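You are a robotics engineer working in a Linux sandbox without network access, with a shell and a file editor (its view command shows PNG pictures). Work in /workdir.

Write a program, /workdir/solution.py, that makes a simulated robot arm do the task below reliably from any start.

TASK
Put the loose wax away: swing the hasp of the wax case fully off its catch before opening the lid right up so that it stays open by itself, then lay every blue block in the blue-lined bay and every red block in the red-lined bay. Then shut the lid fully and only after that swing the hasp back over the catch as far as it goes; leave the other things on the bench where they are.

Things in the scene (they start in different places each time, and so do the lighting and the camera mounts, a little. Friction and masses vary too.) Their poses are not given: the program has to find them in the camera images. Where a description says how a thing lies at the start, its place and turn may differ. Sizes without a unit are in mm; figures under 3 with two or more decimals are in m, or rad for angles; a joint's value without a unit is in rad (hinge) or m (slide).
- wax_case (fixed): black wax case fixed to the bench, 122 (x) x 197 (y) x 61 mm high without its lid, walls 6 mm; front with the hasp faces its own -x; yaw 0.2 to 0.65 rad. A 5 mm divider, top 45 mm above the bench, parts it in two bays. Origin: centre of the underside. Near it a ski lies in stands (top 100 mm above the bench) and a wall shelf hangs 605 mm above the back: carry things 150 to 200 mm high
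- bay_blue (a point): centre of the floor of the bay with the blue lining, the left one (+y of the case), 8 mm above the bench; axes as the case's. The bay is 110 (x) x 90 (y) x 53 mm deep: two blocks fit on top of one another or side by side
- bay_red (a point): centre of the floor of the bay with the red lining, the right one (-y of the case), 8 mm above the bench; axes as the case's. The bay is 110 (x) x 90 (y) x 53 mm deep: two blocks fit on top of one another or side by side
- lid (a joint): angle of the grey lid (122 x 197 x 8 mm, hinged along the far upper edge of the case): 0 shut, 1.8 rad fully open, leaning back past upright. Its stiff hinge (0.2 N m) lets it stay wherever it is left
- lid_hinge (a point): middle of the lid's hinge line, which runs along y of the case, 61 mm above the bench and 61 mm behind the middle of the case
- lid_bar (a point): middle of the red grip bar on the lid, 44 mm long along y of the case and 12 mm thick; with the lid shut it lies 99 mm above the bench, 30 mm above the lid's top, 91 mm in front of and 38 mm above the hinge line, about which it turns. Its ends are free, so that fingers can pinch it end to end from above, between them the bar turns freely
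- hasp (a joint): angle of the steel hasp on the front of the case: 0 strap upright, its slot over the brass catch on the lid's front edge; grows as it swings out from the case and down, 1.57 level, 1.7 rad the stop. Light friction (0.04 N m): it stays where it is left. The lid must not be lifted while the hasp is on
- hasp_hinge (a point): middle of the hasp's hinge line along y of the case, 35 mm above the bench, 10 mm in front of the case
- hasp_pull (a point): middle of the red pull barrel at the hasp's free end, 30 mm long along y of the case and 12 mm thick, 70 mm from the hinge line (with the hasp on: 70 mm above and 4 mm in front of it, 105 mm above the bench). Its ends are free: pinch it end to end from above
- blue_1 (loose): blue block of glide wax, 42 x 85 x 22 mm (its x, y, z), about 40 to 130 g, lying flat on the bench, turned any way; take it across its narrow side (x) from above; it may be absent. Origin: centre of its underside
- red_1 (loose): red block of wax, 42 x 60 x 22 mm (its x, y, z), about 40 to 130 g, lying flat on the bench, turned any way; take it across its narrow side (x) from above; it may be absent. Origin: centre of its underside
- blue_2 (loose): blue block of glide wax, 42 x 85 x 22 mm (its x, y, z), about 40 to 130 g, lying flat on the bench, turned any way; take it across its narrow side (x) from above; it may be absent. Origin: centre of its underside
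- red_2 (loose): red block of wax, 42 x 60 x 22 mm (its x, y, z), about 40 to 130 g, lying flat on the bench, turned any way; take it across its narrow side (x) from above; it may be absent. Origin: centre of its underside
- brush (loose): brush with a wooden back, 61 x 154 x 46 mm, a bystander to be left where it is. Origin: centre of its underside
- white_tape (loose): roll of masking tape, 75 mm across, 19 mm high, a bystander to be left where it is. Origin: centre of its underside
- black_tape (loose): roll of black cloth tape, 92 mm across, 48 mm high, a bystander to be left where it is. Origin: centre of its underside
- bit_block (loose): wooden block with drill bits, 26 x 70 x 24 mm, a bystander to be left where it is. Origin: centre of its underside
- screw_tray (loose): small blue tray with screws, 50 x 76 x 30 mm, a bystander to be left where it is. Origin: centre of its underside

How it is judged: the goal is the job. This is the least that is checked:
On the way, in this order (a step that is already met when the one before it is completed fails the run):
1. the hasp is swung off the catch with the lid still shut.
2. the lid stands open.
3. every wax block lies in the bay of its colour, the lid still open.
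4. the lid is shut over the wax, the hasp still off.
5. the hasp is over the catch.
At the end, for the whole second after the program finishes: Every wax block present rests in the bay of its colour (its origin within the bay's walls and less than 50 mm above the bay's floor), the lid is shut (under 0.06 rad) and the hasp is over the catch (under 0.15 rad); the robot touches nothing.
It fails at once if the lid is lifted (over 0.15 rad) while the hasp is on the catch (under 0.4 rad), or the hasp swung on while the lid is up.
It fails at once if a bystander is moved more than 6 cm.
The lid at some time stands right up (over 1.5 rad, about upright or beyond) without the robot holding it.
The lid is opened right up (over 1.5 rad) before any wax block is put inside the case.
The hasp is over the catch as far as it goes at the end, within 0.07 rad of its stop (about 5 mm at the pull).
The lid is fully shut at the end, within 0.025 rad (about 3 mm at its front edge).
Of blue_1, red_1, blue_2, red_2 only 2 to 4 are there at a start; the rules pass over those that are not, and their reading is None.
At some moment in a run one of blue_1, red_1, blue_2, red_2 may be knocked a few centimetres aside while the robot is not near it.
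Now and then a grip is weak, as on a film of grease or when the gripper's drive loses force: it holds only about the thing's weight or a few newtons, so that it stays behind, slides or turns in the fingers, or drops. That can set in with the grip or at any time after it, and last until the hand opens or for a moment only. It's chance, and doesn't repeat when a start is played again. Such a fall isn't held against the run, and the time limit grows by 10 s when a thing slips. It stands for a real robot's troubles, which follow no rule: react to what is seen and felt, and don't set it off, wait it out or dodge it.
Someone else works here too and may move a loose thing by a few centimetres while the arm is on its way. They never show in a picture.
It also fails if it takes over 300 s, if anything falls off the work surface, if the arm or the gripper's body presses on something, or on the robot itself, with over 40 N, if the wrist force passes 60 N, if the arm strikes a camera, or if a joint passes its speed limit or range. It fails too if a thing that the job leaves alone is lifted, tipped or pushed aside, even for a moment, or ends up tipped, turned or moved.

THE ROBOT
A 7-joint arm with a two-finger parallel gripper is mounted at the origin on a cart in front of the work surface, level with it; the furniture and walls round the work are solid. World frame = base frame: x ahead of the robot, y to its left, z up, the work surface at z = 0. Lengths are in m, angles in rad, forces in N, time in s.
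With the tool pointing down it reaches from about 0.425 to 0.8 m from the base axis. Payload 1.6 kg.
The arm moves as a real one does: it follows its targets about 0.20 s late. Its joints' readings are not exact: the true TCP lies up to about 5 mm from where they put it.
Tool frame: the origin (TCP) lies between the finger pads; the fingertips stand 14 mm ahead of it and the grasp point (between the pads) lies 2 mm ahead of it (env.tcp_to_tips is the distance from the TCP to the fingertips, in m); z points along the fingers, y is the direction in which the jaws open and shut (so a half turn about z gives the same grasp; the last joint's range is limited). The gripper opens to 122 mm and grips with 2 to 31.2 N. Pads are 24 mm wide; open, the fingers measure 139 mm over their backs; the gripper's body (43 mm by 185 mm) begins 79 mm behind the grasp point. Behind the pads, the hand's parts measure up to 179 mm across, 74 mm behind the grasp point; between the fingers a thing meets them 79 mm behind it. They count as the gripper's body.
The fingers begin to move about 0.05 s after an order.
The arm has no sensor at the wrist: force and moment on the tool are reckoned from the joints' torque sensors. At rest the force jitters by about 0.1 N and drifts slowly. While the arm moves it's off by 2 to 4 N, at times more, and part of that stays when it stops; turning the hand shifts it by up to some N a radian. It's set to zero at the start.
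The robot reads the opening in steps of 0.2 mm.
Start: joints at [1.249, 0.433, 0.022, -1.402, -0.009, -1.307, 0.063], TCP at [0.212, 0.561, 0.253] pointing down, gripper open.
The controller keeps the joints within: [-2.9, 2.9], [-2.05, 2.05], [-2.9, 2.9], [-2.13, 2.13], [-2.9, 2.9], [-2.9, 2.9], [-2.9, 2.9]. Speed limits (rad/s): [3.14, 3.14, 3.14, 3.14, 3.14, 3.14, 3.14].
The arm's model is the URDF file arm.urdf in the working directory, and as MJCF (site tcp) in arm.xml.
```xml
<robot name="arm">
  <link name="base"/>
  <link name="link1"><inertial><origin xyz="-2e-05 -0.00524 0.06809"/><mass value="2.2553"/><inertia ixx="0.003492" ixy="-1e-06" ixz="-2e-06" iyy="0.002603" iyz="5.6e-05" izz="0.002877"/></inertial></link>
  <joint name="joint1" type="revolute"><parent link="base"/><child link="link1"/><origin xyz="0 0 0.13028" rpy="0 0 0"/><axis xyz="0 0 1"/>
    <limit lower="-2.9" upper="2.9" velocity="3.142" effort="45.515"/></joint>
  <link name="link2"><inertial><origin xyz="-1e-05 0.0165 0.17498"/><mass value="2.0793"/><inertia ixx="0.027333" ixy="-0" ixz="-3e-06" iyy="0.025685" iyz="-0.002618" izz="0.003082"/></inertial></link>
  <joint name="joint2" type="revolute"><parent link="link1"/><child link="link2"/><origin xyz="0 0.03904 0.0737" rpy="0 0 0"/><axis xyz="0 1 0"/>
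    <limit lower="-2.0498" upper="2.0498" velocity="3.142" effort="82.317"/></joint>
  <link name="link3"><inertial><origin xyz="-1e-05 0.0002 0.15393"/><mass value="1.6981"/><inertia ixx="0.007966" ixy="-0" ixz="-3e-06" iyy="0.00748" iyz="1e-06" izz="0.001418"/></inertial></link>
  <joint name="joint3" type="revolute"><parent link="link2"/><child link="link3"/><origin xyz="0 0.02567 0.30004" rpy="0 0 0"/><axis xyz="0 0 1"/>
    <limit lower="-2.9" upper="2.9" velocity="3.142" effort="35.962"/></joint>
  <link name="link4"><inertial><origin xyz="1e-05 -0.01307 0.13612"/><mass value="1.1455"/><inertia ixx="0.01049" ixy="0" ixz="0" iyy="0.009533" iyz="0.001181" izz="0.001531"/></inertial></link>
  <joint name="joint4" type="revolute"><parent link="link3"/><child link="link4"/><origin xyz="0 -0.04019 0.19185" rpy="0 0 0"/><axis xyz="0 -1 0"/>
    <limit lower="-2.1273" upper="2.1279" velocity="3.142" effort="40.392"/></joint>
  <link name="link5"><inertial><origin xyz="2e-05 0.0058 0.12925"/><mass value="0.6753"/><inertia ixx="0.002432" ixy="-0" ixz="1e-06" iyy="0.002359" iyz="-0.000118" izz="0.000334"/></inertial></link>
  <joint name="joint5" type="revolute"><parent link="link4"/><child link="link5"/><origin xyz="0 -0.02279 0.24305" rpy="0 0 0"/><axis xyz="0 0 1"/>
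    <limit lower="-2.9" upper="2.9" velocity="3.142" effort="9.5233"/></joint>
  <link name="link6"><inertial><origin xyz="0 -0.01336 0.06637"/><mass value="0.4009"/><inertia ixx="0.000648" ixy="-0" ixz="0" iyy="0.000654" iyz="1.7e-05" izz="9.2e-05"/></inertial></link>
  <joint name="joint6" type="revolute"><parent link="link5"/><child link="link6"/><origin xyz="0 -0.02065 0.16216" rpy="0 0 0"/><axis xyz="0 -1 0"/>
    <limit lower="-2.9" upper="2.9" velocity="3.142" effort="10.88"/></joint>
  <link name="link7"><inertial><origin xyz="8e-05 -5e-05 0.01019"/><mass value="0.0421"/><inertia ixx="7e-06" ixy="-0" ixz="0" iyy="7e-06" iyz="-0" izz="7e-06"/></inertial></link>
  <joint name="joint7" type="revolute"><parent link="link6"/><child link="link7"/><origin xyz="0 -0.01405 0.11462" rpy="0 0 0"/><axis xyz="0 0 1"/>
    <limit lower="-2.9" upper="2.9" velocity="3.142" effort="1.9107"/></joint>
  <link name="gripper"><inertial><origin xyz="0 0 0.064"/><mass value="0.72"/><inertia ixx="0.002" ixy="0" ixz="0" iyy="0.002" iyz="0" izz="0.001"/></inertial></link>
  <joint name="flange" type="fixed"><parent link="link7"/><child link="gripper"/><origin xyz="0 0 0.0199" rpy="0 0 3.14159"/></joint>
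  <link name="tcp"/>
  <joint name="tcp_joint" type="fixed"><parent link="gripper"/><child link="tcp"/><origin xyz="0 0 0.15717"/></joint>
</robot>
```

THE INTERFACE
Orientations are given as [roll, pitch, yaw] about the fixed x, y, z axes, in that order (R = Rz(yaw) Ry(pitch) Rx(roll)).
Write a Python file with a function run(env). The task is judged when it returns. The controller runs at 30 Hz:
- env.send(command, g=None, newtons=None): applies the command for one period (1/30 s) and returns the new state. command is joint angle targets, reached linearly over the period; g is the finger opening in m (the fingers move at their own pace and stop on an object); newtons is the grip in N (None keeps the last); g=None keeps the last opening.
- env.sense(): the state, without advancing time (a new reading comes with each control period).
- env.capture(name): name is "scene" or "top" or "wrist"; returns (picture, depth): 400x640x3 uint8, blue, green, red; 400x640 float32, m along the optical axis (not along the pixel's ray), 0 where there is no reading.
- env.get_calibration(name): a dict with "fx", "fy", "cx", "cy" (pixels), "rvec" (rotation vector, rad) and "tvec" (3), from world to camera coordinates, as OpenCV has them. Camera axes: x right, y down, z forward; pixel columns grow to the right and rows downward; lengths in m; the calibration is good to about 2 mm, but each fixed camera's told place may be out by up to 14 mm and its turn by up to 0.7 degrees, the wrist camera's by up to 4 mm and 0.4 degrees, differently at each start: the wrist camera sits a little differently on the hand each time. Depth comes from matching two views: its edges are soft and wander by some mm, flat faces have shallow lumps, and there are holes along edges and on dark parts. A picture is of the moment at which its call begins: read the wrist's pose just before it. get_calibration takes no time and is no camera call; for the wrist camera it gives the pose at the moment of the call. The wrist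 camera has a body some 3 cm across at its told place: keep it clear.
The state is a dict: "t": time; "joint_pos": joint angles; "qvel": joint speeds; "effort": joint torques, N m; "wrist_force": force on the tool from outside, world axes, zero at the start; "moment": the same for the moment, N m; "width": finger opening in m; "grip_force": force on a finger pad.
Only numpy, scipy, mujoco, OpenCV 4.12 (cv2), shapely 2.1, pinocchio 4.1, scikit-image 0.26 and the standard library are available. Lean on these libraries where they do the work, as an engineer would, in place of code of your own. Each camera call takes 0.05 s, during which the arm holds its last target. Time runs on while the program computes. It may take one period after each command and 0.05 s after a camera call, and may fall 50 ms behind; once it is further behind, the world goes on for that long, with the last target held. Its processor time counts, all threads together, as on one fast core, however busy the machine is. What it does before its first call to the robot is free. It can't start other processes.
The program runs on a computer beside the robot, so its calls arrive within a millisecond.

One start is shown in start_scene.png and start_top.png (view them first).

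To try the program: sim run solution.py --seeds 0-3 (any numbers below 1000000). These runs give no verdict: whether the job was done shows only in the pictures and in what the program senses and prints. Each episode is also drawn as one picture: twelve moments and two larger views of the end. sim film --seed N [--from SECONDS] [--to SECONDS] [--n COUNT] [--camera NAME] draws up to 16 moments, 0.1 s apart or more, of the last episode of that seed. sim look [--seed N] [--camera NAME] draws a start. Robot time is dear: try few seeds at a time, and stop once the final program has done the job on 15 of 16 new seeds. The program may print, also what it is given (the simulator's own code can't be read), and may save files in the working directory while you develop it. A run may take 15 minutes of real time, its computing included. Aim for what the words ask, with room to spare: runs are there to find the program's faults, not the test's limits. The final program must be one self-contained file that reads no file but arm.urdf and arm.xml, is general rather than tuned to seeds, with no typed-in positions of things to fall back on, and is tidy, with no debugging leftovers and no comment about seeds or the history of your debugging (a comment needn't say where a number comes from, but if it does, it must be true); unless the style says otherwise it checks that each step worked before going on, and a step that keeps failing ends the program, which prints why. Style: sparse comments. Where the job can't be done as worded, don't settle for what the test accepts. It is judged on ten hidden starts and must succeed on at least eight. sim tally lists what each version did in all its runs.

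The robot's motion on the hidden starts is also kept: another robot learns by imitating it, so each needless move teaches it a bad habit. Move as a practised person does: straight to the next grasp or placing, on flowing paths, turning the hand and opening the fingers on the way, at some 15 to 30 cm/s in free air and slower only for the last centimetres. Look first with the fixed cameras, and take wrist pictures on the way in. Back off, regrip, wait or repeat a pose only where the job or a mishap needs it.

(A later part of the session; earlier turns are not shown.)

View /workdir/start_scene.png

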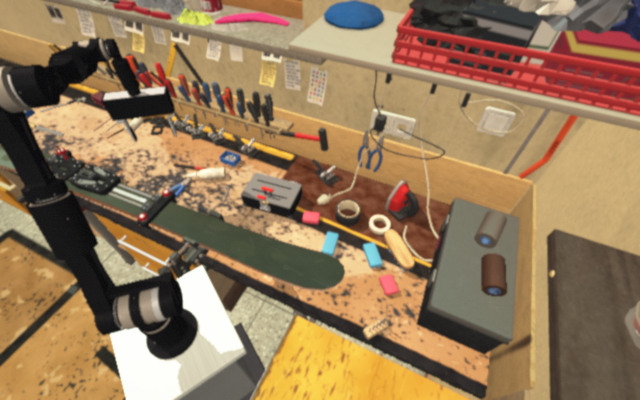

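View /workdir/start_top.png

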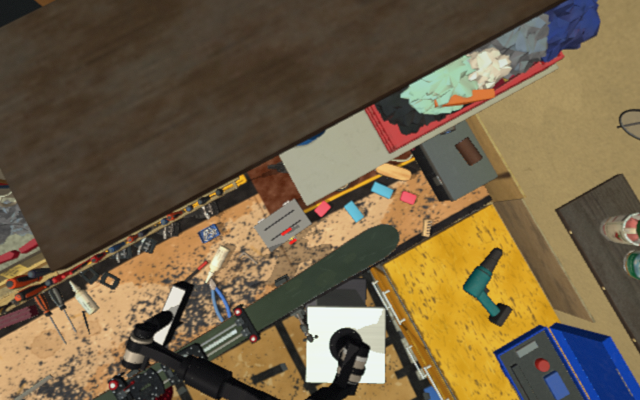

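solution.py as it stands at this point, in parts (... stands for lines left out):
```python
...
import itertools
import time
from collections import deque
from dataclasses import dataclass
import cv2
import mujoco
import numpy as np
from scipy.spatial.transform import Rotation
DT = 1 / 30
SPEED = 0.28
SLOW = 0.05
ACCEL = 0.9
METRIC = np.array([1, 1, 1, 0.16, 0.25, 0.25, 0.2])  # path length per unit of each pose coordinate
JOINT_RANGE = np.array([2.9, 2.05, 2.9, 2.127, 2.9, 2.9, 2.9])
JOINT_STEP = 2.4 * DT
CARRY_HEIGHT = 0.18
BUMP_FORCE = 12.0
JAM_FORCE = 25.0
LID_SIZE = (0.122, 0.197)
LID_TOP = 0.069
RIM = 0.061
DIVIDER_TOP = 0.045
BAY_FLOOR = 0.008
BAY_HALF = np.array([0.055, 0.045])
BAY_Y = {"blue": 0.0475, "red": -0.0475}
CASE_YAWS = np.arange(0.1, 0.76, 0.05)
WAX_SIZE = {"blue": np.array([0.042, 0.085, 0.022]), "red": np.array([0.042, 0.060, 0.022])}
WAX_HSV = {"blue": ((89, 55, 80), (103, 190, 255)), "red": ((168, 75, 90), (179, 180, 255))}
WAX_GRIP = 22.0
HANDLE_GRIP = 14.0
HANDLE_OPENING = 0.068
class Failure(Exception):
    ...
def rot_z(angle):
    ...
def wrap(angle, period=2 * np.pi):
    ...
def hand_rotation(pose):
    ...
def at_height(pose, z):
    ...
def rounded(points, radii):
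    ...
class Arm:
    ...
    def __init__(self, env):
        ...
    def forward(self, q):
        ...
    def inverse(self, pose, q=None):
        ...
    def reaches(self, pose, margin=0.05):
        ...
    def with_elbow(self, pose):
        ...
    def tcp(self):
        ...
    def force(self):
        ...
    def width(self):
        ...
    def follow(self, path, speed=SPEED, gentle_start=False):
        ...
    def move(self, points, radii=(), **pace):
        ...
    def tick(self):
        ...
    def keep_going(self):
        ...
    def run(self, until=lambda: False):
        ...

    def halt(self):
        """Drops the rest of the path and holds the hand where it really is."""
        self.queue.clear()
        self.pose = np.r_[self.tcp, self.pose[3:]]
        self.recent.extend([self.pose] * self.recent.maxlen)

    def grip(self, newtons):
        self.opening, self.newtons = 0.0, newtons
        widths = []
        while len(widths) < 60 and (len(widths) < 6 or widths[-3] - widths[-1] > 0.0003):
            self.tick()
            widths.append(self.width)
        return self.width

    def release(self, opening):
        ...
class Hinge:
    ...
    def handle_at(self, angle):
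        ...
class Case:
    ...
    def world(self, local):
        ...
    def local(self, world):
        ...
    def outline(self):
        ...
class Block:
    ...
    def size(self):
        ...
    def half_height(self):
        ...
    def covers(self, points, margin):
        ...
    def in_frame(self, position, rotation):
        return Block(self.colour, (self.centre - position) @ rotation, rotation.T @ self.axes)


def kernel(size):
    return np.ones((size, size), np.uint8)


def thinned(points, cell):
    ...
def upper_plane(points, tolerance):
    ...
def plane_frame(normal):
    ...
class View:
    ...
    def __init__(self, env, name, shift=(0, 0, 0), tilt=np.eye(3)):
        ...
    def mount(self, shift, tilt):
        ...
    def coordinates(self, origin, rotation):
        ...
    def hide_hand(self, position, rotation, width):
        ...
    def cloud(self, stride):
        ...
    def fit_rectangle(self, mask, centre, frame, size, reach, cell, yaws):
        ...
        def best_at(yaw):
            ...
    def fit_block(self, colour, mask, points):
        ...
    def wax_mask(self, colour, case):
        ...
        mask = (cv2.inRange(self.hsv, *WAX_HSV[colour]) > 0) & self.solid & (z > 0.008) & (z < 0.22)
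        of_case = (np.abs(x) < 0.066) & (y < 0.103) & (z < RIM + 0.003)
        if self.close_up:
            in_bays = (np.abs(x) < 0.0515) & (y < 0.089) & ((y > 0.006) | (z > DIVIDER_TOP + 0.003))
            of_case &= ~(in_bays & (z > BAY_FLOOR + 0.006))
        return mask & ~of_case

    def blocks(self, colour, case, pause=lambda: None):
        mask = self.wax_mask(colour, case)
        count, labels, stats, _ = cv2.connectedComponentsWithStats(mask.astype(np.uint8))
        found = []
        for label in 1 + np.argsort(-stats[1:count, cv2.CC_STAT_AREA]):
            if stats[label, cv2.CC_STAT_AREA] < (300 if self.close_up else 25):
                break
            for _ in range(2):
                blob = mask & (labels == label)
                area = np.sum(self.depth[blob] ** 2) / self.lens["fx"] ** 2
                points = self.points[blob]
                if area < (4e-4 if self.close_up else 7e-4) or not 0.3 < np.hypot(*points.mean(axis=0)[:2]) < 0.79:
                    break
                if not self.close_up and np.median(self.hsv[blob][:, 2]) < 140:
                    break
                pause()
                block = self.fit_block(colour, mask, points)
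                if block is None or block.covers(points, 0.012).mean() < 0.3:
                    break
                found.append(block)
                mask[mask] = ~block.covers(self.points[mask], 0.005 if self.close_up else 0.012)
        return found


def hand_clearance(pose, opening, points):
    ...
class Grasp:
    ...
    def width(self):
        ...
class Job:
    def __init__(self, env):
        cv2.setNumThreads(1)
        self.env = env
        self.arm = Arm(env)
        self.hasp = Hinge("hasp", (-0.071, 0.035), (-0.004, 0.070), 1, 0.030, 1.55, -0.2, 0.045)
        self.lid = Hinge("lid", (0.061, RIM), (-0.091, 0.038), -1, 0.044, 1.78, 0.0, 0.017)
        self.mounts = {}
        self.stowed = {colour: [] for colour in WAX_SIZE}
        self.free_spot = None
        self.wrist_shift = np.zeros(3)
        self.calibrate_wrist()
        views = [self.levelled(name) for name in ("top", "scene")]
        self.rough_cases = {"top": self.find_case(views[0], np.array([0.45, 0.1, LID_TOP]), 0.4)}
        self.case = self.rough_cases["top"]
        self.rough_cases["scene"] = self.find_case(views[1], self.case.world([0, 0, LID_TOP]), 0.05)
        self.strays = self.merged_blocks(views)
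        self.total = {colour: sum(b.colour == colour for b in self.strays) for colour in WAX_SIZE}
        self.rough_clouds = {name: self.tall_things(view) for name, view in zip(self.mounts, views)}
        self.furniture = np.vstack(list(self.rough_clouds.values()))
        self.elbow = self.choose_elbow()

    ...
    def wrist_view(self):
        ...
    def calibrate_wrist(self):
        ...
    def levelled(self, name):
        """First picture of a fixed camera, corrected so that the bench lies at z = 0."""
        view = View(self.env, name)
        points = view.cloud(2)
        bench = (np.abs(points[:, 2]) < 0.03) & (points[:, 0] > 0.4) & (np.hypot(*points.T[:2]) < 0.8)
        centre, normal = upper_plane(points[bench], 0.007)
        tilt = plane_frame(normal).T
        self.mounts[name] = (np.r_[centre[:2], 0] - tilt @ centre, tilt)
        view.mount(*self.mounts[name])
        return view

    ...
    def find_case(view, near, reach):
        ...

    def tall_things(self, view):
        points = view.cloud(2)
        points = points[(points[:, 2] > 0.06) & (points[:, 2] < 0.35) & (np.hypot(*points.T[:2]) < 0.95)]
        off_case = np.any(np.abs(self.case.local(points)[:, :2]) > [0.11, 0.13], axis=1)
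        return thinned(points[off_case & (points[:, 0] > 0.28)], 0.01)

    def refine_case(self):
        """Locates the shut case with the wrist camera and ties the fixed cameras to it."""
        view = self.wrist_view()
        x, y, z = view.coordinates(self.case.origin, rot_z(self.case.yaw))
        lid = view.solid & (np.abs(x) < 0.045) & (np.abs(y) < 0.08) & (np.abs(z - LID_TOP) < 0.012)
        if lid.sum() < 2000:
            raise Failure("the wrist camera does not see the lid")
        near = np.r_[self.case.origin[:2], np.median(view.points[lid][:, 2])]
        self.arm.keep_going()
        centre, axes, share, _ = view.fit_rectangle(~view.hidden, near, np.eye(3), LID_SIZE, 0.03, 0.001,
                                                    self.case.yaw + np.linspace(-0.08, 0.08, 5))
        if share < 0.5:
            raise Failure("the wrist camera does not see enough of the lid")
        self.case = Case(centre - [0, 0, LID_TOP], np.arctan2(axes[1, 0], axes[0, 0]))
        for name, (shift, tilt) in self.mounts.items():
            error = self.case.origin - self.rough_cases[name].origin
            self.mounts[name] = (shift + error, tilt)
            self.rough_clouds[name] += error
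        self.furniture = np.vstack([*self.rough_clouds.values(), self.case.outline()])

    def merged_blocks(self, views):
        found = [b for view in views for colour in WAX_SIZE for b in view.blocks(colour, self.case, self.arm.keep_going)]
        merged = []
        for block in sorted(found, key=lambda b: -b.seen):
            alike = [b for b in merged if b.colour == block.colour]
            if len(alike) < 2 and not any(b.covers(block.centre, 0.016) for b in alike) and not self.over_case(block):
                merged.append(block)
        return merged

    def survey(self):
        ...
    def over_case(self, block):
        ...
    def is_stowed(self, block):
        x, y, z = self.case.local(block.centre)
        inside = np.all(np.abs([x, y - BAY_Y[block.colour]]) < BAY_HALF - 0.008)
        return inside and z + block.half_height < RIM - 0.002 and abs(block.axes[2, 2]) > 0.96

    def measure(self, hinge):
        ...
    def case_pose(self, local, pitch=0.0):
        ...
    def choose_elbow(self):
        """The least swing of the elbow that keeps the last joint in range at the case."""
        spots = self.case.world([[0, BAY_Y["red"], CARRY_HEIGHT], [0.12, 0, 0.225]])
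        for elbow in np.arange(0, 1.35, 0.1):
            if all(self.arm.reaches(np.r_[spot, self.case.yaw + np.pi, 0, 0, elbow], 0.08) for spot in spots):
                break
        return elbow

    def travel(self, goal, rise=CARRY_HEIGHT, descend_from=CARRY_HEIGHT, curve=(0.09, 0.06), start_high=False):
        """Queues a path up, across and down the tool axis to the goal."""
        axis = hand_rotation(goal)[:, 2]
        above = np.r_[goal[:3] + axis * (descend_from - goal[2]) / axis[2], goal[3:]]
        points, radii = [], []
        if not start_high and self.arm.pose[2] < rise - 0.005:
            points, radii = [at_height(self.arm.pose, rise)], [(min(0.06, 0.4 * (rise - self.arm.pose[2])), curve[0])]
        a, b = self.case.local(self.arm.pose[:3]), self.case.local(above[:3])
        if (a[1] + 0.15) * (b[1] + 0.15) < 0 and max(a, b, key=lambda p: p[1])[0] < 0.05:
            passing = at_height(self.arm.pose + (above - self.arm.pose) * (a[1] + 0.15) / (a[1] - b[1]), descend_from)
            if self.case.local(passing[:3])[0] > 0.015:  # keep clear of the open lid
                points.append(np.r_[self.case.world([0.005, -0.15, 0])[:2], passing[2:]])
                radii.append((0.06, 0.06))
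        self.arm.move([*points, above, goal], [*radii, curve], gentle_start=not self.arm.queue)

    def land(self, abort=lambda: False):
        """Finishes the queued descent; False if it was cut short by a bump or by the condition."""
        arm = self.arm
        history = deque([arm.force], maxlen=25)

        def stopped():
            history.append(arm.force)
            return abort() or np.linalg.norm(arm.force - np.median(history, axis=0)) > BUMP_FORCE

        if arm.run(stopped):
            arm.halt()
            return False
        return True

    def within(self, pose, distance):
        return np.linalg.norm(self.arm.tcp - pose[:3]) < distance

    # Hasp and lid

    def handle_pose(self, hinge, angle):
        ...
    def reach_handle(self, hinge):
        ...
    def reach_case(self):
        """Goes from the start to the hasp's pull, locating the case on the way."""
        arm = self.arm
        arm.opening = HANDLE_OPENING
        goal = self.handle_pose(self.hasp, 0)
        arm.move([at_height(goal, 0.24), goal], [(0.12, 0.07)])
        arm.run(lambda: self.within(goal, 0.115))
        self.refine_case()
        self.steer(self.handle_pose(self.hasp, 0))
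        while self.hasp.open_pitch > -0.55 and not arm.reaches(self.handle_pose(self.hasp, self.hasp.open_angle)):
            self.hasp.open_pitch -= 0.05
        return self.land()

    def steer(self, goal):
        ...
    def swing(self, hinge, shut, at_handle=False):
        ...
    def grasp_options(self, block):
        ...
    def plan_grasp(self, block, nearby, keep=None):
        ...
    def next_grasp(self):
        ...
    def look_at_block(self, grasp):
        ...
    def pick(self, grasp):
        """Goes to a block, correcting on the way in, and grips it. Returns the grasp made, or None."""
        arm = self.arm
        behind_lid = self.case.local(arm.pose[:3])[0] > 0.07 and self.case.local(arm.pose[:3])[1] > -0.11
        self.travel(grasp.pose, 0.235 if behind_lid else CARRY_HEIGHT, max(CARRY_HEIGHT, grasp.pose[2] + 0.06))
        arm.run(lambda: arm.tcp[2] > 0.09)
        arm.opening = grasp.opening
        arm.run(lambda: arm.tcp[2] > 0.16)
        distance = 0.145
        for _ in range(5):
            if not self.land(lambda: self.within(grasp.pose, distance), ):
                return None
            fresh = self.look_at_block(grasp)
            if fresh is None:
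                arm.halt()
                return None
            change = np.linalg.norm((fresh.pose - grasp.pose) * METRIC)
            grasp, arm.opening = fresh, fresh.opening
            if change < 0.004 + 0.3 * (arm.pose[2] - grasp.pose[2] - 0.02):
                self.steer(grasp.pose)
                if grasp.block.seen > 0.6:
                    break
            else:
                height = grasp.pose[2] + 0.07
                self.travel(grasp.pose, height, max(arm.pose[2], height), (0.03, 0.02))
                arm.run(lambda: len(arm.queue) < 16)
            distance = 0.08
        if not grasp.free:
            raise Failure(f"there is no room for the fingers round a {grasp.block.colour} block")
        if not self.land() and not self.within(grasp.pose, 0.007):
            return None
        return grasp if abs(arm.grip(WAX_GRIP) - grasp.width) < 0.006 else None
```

```bash
cd /workdir; tail -3 solution.py; python - <<'E'
s=open('solution.py').read()
a=s.index("    def land(self");b=s.index("    def within(")
s=s[:a]+'''    def land(self, until=lambda: False):
        """Runs the queued path to its end or until the condition holds; a bump stops it and gives False."""
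        arm = self.arm
        history = deque([arm.force], maxlen=25)

        def bumped():
            history.append(arm.force)
            return np.linalg.norm(arm.force - np.median(history, axis=0)) > BUMP_FORCE

        if arm.run(lambda: until() or bumped()) and not until():
            arm.halt()
            return False
        return True

'''+s[b:]
s=s.replace("distance), ):","distance)):").replace("self.stowed = {colour: [] for colour in WAX_SIZE}","self.stowed = dict.fromkeys(WAX_SIZE, 0)\n        self.uppermost = {}")
s=s.replace('''        return inside and z + block.half_height < RIM - 0.002 and abs(block.axes[2, 2]) > 0.96
''','''        leaves_room = abs(block.axes[2, 2]) > 0.98 or self.stowed[block.colour] + 1 >= self.total[block.colour]
        return inside and leaves_room and z + block.half_height < RIM - 0.002
''')
s+='''
    def resting_pose(self, held, spot, yaw, pitches):
        """The hand pose that stands the held block on a spot, as flat as the range of pitch allows."""
        level = wrap(np.arctan2(held.axes[0, 2], held.axes[2, 2]), np.pi)
        for ease in (1, 0.7, 0.35, 0):
            pose = np.r_[spot, yaw, ease * np.clip(level, *pitches), 0, self.elbow]
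            rotation = hand_rotation(pose)
            pose[:3] -= rotation @ held.centre
            pose[2] += np.abs(rotation[2] @ held.axes) @ held.size / 2
            pose[2] = max(pose[2], spot[2] + 0.002 + 0.014 * np.cos(pose[4]) + 0.012 * abs(np.sin(pose[4])))
            if (pose := self.arm.with_elbow(pose)) is not None:
                return pose, abs(level - pose[4])
        return None, np.inf

    def destination(self, held, side):
        """Where to put the held block: in its bay or, if it is held awkwardly, flat on the bench first."""
        spot = np.array([0, BAY_Y[held.colour], BAY_FLOOR])
        if below := self.uppermost.get(held.colour):
            x, y, z = self.case.local(below.centre)
            spot = np.r_[np.clip([x, y], spot[:2] - 0.006, spot[:2] + 0.006), z + below.half_height]
        pose, slant = self.resting_pose(held, self.case.world(spot), self.case.yaw + np.pi, (-0.35, 0.4))
        if side == 0 and slant < 0.6:
            return pose, True
        bearing = np.arctan2(self.free_spot[1], self.free_spot[0])
        options = [self.resting_pose(held, self.free_spot, bearing + turn, (-0.65, 0.65))
                   for turn in np.arange(-2.4, 2.5, 0.4)]
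        return min(((pose, slant) for pose, slant in options if pose is not None),
                   key=lambda option: 3 * option[1] + 0.2 * abs(option[0][3] - self.arm.pose[3])
                   + 300 * max(0.02 - hand_clearance(option[0], 0.11, self.furniture)[1], 0))[0], False

    def look_in_hand(self, colour):
        view = self.wrist_view()
        blocks = view.blocks(colour, self.case, self.arm.keep_going, view.hand[0], 0.055)
        return next((b.in_frame(*view.hand) for b in blocks if b.seen > 0.35), None)

    def place(self, grasp):
        """Carries the gripped block off and lets it go. Returns whether that was in its bay."""
        arm = self.arm
        held = grasp.block.in_frame(*arm.forward(arm.state["joint_pos"])).gripped(grasp.side)
        goal, in_bay = self.destination(held, grasp.side)

        def lost():
            return arm.width < grasp.width - 0.008

        self.travel(goal)
        arm.run(lambda: lost() or arm.tcp[2] > 0.14)
        arm.run(lambda: lost() or self.within(goal, 0.16))
        for retry in (False, True):
            if lost():
                break
            seen = self.look_in_hand(held.colour)
            if seen and (np.linalg.norm(seen.centre - held.centre) > 0.005 or abs(seen.axes[:, 2] @ held.axes[:, 2]) < 0.995):
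                print(f"the {held.colour} block has shifted in the fingers")
                held = seen.gripped(grasp.side)
                goal, in_bay = self.destination(held, grasp.side)
                height = max(arm.pose[2], 0.13) if in_bay else CARRY_HEIGHT
                self.travel(goal, height, height, (0.03, 0.03))
            elif retry:
                arm.move([goal])
            if self.land(lost) or self.within(goal, 0.008) or retry:
                break
            arm.move([at_height(goal, 0.14)])
            arm.run(lost)
        if lost():
            print(f"the {held.colour} block has slipped out of the fingers")
            arm.brake()
        arm.release(grasp.width + 0.016)
        return in_bay and self.within(goal, 0.03)

    def take_stock(self, bays):
        """Lists the wax still to be put away, and counts what lies in the bays in the wrist camera's sight."""
        view = self.wrist_view()
        self.strays = self.survey()
        for colour in WAX_SIZE:
            blocks = [b for b in view.blocks(colour, self.case) if b.seen > 0.3]
            stowed = [b for b in blocks if self.is_stowed(b)]
            for block in blocks:
                if block not in stowed and (self.over_case(block) or block.seen > 0.6):
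                    others = [b for b in self.strays if b.colour != colour or not block.covers(b.centre, 0.016)]
                    self.strays = others + [block]
            if stowed and colour in bays:
                top = self.uppermost[colour] = max(stowed, key=lambda b: b.centre[2])
                stacked = self.case.local(top.centre)[2] > BAY_FLOOR + 0.026
                self.stowed[colour] = max(self.stowed[colour], len(stowed), 1 + stacked)

    def missing(self):
        return [c for c in WAX_SIZE if self.stowed[c] + sum(b.colour == c for b in self.strays) < self.total[c]]

    def account_for_wax(self, bays):
        """Takes stock; if a block is unaccounted for, looks into the case and then along the way to it."""
        self.take_stock(bays)
        for spot, in_sight in (([0, 0, 0.17], tuple(BAY_Y)), ([-0.02, -0.2, 0.2], ()), ([-0.08, 0.1, 0.22], ())):
            if self.missing():
                goal = self.case_pose(spot)
                self.travel(goal, CARRY_HEIGHT, goal[2])
                self.arm.run(lambda: self.arm.tcp[2] > 0.1)
                self.arm.opening = 0.12
                self.arm.run()
                self.take_stock(in_sight)
        if self.missing():
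            raise Failure(f"a {self.missing()[0]} block is nowhere to be seen")
        for colour in WAX_SIZE:
            self.total[colour] = max(self.total[colour], self.stowed[colour])

    def stow_wax(self):
        self.strays = self.survey() or self.strays
        for _ in range(14):
            if not self.strays:
                print(f"in the case: {self.stowed['blue']} blue, {self.stowed['red']} red")
                return
            grasp = self.pick(self.next_grasp())
            if grasp is None:
                print("the grasp did not come off")
                self.arm.release(max(self.arm.width, 0.056))
                self.arm.move([at_height(self.arm.pose, CARRY_HEIGHT)], gentle_start=True)
                self.arm.run()
                self.account_for_wax(())
                continue
            block = grasp.block
            if self.free_spot is None or (block.centre[2] < 0.016 and not self.over_case(block) and grasp.side == 0
                                          and np.linalg.norm(block.centre - self.case.origin) > 0.22):
                self.free_spot = block.centre - [0, 0, block.half_height]
            self.account_for_wax((block.colour,) if self.place(grasp) else ())
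        raise Failure("the wax does not stay in its bays")

    def run(self):
        self.swing(self.hasp, shut=False, at_handle=self.reach_case())
        self.swing(self.lid, shut=False)
        self.stow_wax()
        self.swing(self.lid, shut=True)
        self.swing(self.hasp, shut=True)
        self.arm.move([at_height(self.arm.pose, 0.17)])
        self.arm.run()


def run(env):
    try:
        Job(env).run()
        print("done: the wax is put away and the case is latched")
    except Failure as failure:
        print(f"stopped: {failure}")
'''
s=s.replace('''rotation.T @ self.axes)
''','''rotation.T @ self.axes)

    def gripped(self, side):
        """This block, given in the tool frame, once the jaws have centred and squared it."""
        jaw = self.axes[:, side] * np.sign(self.axes[1, side])
        squaring = cv2.Rodrigues(np.cross(jaw, [0, 1, 0]))[0]
        return Block(self.colour, self.centre * [1, 0, 1], squaring @ self.axes)
''')
s=s.replace("def blocks(self, colour, case, pause=lambda: None):","def blocks(self, colour, case, pause=lambda: None, near=(0, 0, 0), radius=0.79):")
s=s.replace('''                if area < (4e-4 if self.close_up else 7e-4) or not 0.3 < np.hypot(*points.mean(axis=0)[:2]) < 0.79:
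                    break
''','''                if area < (4e-4 if self.close_up else 7e-4):
                    break
                middle = points.mean(axis=0)
                if middle[0] < 0.25 or np.linalg.norm(middle - near) > radius:
                    break
''')
s=s.replace('''                blob = mask & (labels == label)
                area = np.sum(self.depth[blob] ** 2) / self.lens["fx"] ** 2
                points = self.points[blob]
''','''                blob = np.flatnonzero(mask & (labels == label))
                area = np.sum(self.depth.flat[blob] ** 2) / self.lens["fx"] ** 2
                blob = blob[::1 + len(blob) // 2000]
                points = self.points.reshape(-1, 3)[blob]
''').replace("np.median(self.hsv[blob][:, 2])","np.median(self.hsv[..., 2].flat[blob])")
s=s.replace('''                mask[mask] = ~block.covers(self.points[mask], 0.005 if self.close_up else 0.012)
''','''                bound = block.size / 2 + (0.005 if self.close_up else 0.012)
                mask &= cv2.inRange(cv2.merge(self.coordinates(block.centre, block.axes)), -bound, bound) == 0
''')
s=s.replace('''    def grip(self, newtons):''','''    def brake(self):
        """Comes to rest a little further along the queued path."""
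        if self.queue:
            self.follow(list(self.queue)[:4])
        self.run()

    def grip(self, newtons):''')
s=s.replace('''            if fresh is None:
                arm.halt()''','''            if fresh is None:
                arm.brake()''').replace(", start_high=False","").replace("not start_high and ","")
open('solution.py','w').write(s)
E
cat > dbg_tail.py <<'E'

import pickle as _pk, traceback as _tb
np.set_printoptions(suppress=True,precision=3,linewidth=200)
class _Env:
    def __init__(s,e): s.e=e;s.L=[];s.S=[];s.tcp_to_tips=e.tcp_to_tips;s.hook=None
    def sense(s): return s.e.sense()
    def get_calibration(s,n): s.c=s.e.get_calibration(n);return s.c
    def capture(s,n):
        st=s.e.sense();r=s.e.capture(n);s.S.append((n,*r,s.c,st));return r
    def send(s,q,g=None,newtons=None):
        if s.hook: g,newtons=s.hook(g,newtons)
        r=s.e.send(q,g=g,newtons=newtons);s.L.append((q.copy(),g,r));return r
def _f(o):
    if isinstance(o,Block): return f'B({o.colour} {o.centre} yaw {np.arctan2(o.axes[1,1],o.axes[0,1]):.2f} n {o.axes[:,2]} seen {o.seen:.2f})'
    if isinstance(o,Grasp): return f'G({_f(o.block)} {o.pose} op {o.opening:.3f} side {o.side} cost {o.cost:.1f} {o.free})'
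    if isinstance(o,(list,tuple)): return '['+', '.join(map(_f,o))+']'
    return str(o)
_T=[]
def _w(n):
    f=getattr(Job,n)
    def g(s,*a,**k):
        t=s.env.sense()['t'];r=f(s,*a,**k)
        x={'take_stock':lambda:f'{s.stowed} {_f(s.strays)} { {c:s.case.local(b.centre) for c,b in s.uppermost.items()} }','refine_case':lambda:f'{s.case} {s.rough_cases} {s.total} elbow {s.elbow} {s.wrist_shift}'}.get(n,lambda:_f(r))()
        _T.append(f"{t:.2f}-{s.env.sense()['t']:.2f} #{len(s.env.S)-1} {n} {x}");return r
    setattr(Job,n,g)
for _n in 'refine_case next_grasp look_at_block look_in_hand take_stock measure place'.split(): _w(_n)
def _inject(e,j): pass
def run(env):
    e=_Env(env);j=None
    try: j=Job(e);_inject(e,j);j.run();print('DONE')
    except Failure as f: print('STOPPED',f)
    except Exception: print(_tb.format_exc())
    finally:
        k=int(abs(e.S[1][3]['tvec'][0])*1e6);print('key',k)
        open(f'd/r{k}.txt','w').write('\n'.join(_T)+'\n');_pk.dump((e.S,e.L,j and (j.case.origin,j.case.yaw,j.wrist_shift,j.mounts,j.furniture)),open(f'd/r{k}.pkl','wb'))
E
cat > off.py <<'E'
import pickle,sys,time,glob
exec(open('solution.py').read()+open('dbg_tail.py').read())
class Fake:
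    tcp_to_tips=.014
    def __init__(s,o):s.o=o;s.n=0
    def sense(s):return s.o['s']
    def send(s,*a,**k):s.n+=1;return s.o['s']
    def capture(s,n):return s.o[n][:2]
    def get_calibration(s,n):return s.o[n][2]
for f in sorted(glob.glob('d/s*.pkl')):
    t=time.process_time();j=Job(Fake(pickle.load(open(f,'rb'))));print(f,round(time.process_time()-t,2),j.rough_cases,j.total,j.elbow)
    for b in j.strays:print('    ',_f(b))
E
python off.py | sed 's/np.float64//g'
```

```text
        if not self.land() and not self.within(grasp.pose, 0.007):
            return None
        return grasp if abs(arm.grip(WAX_GRIP) - grasp.width) < 0.006 else None
d/s0.pkl 0.18 {'top': Case(origin=array([0.496, 0.317, 0.   ]), yaw=(0.20000000000000004)), 'scene': Case(origin=array([0.481, 0.307, 0.   ]), yaw=(0.18200000000000002))} {'blue': 1, 'red': 2} 0.0
     B(blue [ 0.539 -0.036  0.011] yaw -2.55 n [0. 0. 1.] seen 0.66)
     B(red [ 0.605 -0.281  0.011] yaw -2.67 n [0. 0. 1.] seen 0.55)
     B(red [0.603 0.027 0.011] yaw -1.83 n [0. 0. 1.] seen 0.52)
d/s1.pkl 0.09 {'top': Case(origin=array([0.449, 0.314, 0.   ]), yaw=(0.6440000000000001)), 'scene': Case(origin=array([0.462, 0.289, 0.   ]), yaw=(0.6240000000000001))} {'blue': 1, 'red': 1} 1.1
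     B(blue [0.498 0.037 0.011] yaw -1.75 n [0. 0. 1.] seen 0.66)
     B(red [ 0.589 -0.177  0.011] yaw -2.06 n [0. 0. 1.] seen 0.46)
d/s2.pkl 0.09 {'top': Case(origin=array([0.479, 0.292, 0.   ]), yaw=(0.23200000000000004)), 'scene': Case(origin=array([0.457, 0.295, 0.   ]), yaw=(0.23200000000000004))} {'blue': 2, 'red': 2} 0.1
     B(red [0.564 0.078 0.011] yaw -2.16 n [0. 0. 1.] seen 0.67)
     B(blue [ 0.568 -0.219  0.011] yaw 1.69 n [0. 0. 1.] seen 0.65)
     B(blue [ 0.62  -0.013  0.011] yaw -2.55 n [0. 0. 1.] seen 0.63)
     B(red [ 0.538 -0.091  0.011] yaw -2.49 n [0. 0. 1.] seen 0.57)
d/s3.pkl 0.06 {'top': Case(origin=array([0.453, 0.25 , 0.   ]), yaw=(0.4800000000000001)), 'scene': Case(origin=array([0.451, 0.263, 0.   ]), yaw=(0.45000000000000007))} {'blue': 2, 'red': 0} 1.0
     B(blue [ 0.532 -0.227  0.011] yaw 2.71 n [0. 0. 1.] seen 0.73)
     B(blue [ 0.55  -0.1    0.011] yaw -2.26 n [0. 0. 1.] seen 0.68)
d/s4.pkl 0.06 {'top': Case(origin=array([0.482, 0.341, 0.   ]), yaw=(0.22000000000000006)), 'scene': Case(origin=array([0.476, 0.331, 0.   ]), yaw=(0.22600000000000003))} {'blue': 0, 'red': 2} 0.0
     B(red [0.534 0.049 0.011] yaw 1.69 n [0. 0. 1.] seen 0.60)
     B(red [ 0.588 -0.183  0.011] yaw 1.78 n [0. 0. 1.] seen 0.43)
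d/s5.pkl 0.06 {'top': Case(origin=array([0.532, 0.312, 0.   ]), yaw=(0.31800000000000006)), 'scene': Case(origin=array([0.525, 0.306, 0.   ]), yaw=(0.31800000000000006))} {'blue': 2, 'red': 0} 0.4
     B(blue [0.535 0.031 0.011] yaw 2.41 n [0. 0. 1.] seen 0.68)
     B(blue [ 0.621 -0.255  0.011] yaw -2.46 n [0. 0. 1.] seen 0.66)
d/s6.pkl 0.07 {'top': Case(origin=array([0.499, 0.337, 0.   ]), yaw=(0.39400000000000013)), 'scene': Case(origin=array([0.5  , 0.346, 0.   ]), yaw=(0.35600000000000015))} {'blue': 2, 'red': 1} 0.4
     B(blue [ 0.573 -0.032  0.011] yaw -1.77 n [0. 0. 1.] seen 0.73)
     B(blue [ 0.57  -0.12   0.011] yaw 2.41 n [0. 0. 1.] seen 0.62)
     B(red [ 0.521 -0.248  0.011] yaw 2.57 n [0. 0. 1.] seen 0.57)
d/s7.pkl 0.06 {'top': Case(origin=array([0.481, 0.303, 0.   ]), yaw=(0.31200000000000006)), 'scene': Case(origin=array([0.471, 0.309, 0.   ]), yaw=(0.28800000000000003))} {'blue': 2, 'red': 0} 0.30000000000000004
     B(blue [0.515 0.036 0.011] yaw 2.44 n [0. 0. 1.] seen 0.77)
     B(blue [ 0.575 -0.174  0.011] yaw 1.80 n [0. 0. 1.] seen 0.69)
```

```bash
cd /workdir; python - <<'E'
s=open('solution.py').read()
a=s.index("        views = [self.levelled");b=s.index("        self.elbow = self.choose")
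s=s[:a]+'''        top, scene = self.levelled("top"), self.levelled("scene")
        self.case = self.find_case(top, np.array([0.4, 0, LID_TOP]), 0.55)
        self.mounts["scene"][0] += self.case.origin - self.find_case(scene, self.case.world([0, 0, LID_TOP]), 0.05).origin
        scene.mount(*self.mounts["scene"])
        self.strays = self.merged_blocks([top, scene])
        self.total = {colour: sum(b.colour == colour for b in self.strays) for colour in WAX_SIZE}
        self.furniture = np.vstack([self.tall_things(top), self.tall_things(scene)])
'''+s[b:]
a=s.index("        self.case = Case(centre - [0, 0, LID_TOP], np.arctan2(axes[1, 0], axes[0, 0]))\n        for name");b=s.index("    def merged_blocks")
s=s[:a]+'''        error = centre - self.case.world([0, 0, LID_TOP])
        self.case = Case(self.case.origin + error, np.arctan2(axes[1, 0], axes[0, 0]))
        for mount in self.mounts.values():
            mount[0] += error
        self.furniture = np.vstack([self.furniture + error, self.case.outline()])

'''+s[b:]
s=s.replace("self.mounts[name] = (np.r_[centre[:2], 0] - tilt @ centre, tilt)","self.mounts[name] = [np.r_[centre[:2], 0] - tilt @ centre, tilt]")
open('solution.py','w').write(s)
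E
cat > go.sh <<'E'
#!/bin/bash
# usage: go.sh seeds [extra]
cat solution.py dbg_tail.py $2 > dbg.py; sim run dbg.py --seeds $1 | tee d/out.txt | grep -v drawn
awk '/^seed [0-9]+:/{s=$2+0} $1=="key"{print "mv d/r"$2".txt d/t"s".txt; mv d/r"$2".pkl d/p"s".pkl"}' d/out.txt | sh
E
chmod +x go.sh; time ./go.sh 2; cat d/t2.txt; ls pics
```

```text
seed 2: ran (3.7 s)
  peaks (forces smoothed over 0.04 s; joint_speed as a share of its limit): {'wrist_N': 1.56, 'joint_speed': 0.51}
  printed:
    Traceback (most recent call last):
      File "/workdir/dbg.py", line 983, in run
        try: j=Job(e);_inject(e,j);j.run();print('DONE')
                                   ~~~~~^^
      File "/workdir/dbg.py", line 939, in run
        self.swing(self.hasp, shut=False, at_handle=self.reach_case())
                                                    ~~~~~~~~~~~~~~~^^
      File "/workdir/dbg.py", line 669, in reach_case
        self.refine_case()
        ~~~~~~~~~~~~~~~~^^
      File "/workdir/dbg.py", line 976, in g
        x={'take_stock':lambda:f'{s.stowed} {_f(s.strays)} { {c:s.case.local(b.centre) for c,b in s.uppermost.items()} }','refine_case':lambda:f'{s.case} {s.rough_cases} {s.total} elbow {s.elbow} {s.wrist_shift}'}.get(n,lambda:_f(r))()
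      File "/workdir/dbg.py", line 976, in <lambda>
        x={'take_stock':lambda:f'{s.stowed} {_f(s.strays)} { {c:s.case.local(b.centre) for c,b in s.uppermost.items()} }','refine_case':lambda:f'{s.case} {s.rough_cases} {s.total} elbow {s.elbow} {s.wrist_shift}'}.get(n,lambda:_f(r))()
                                                                                                                                                           ^^^^^^^^^^^^^
    AttributeError: 'Job' object has no attribute 'rough_cases'. Did you mean: 'reach_case'?
    
    key 152481
1 run

film_10_2.png
film_9_5.png

real	0m9.735s
user	0m0.035s
sys	0m0.009s
```

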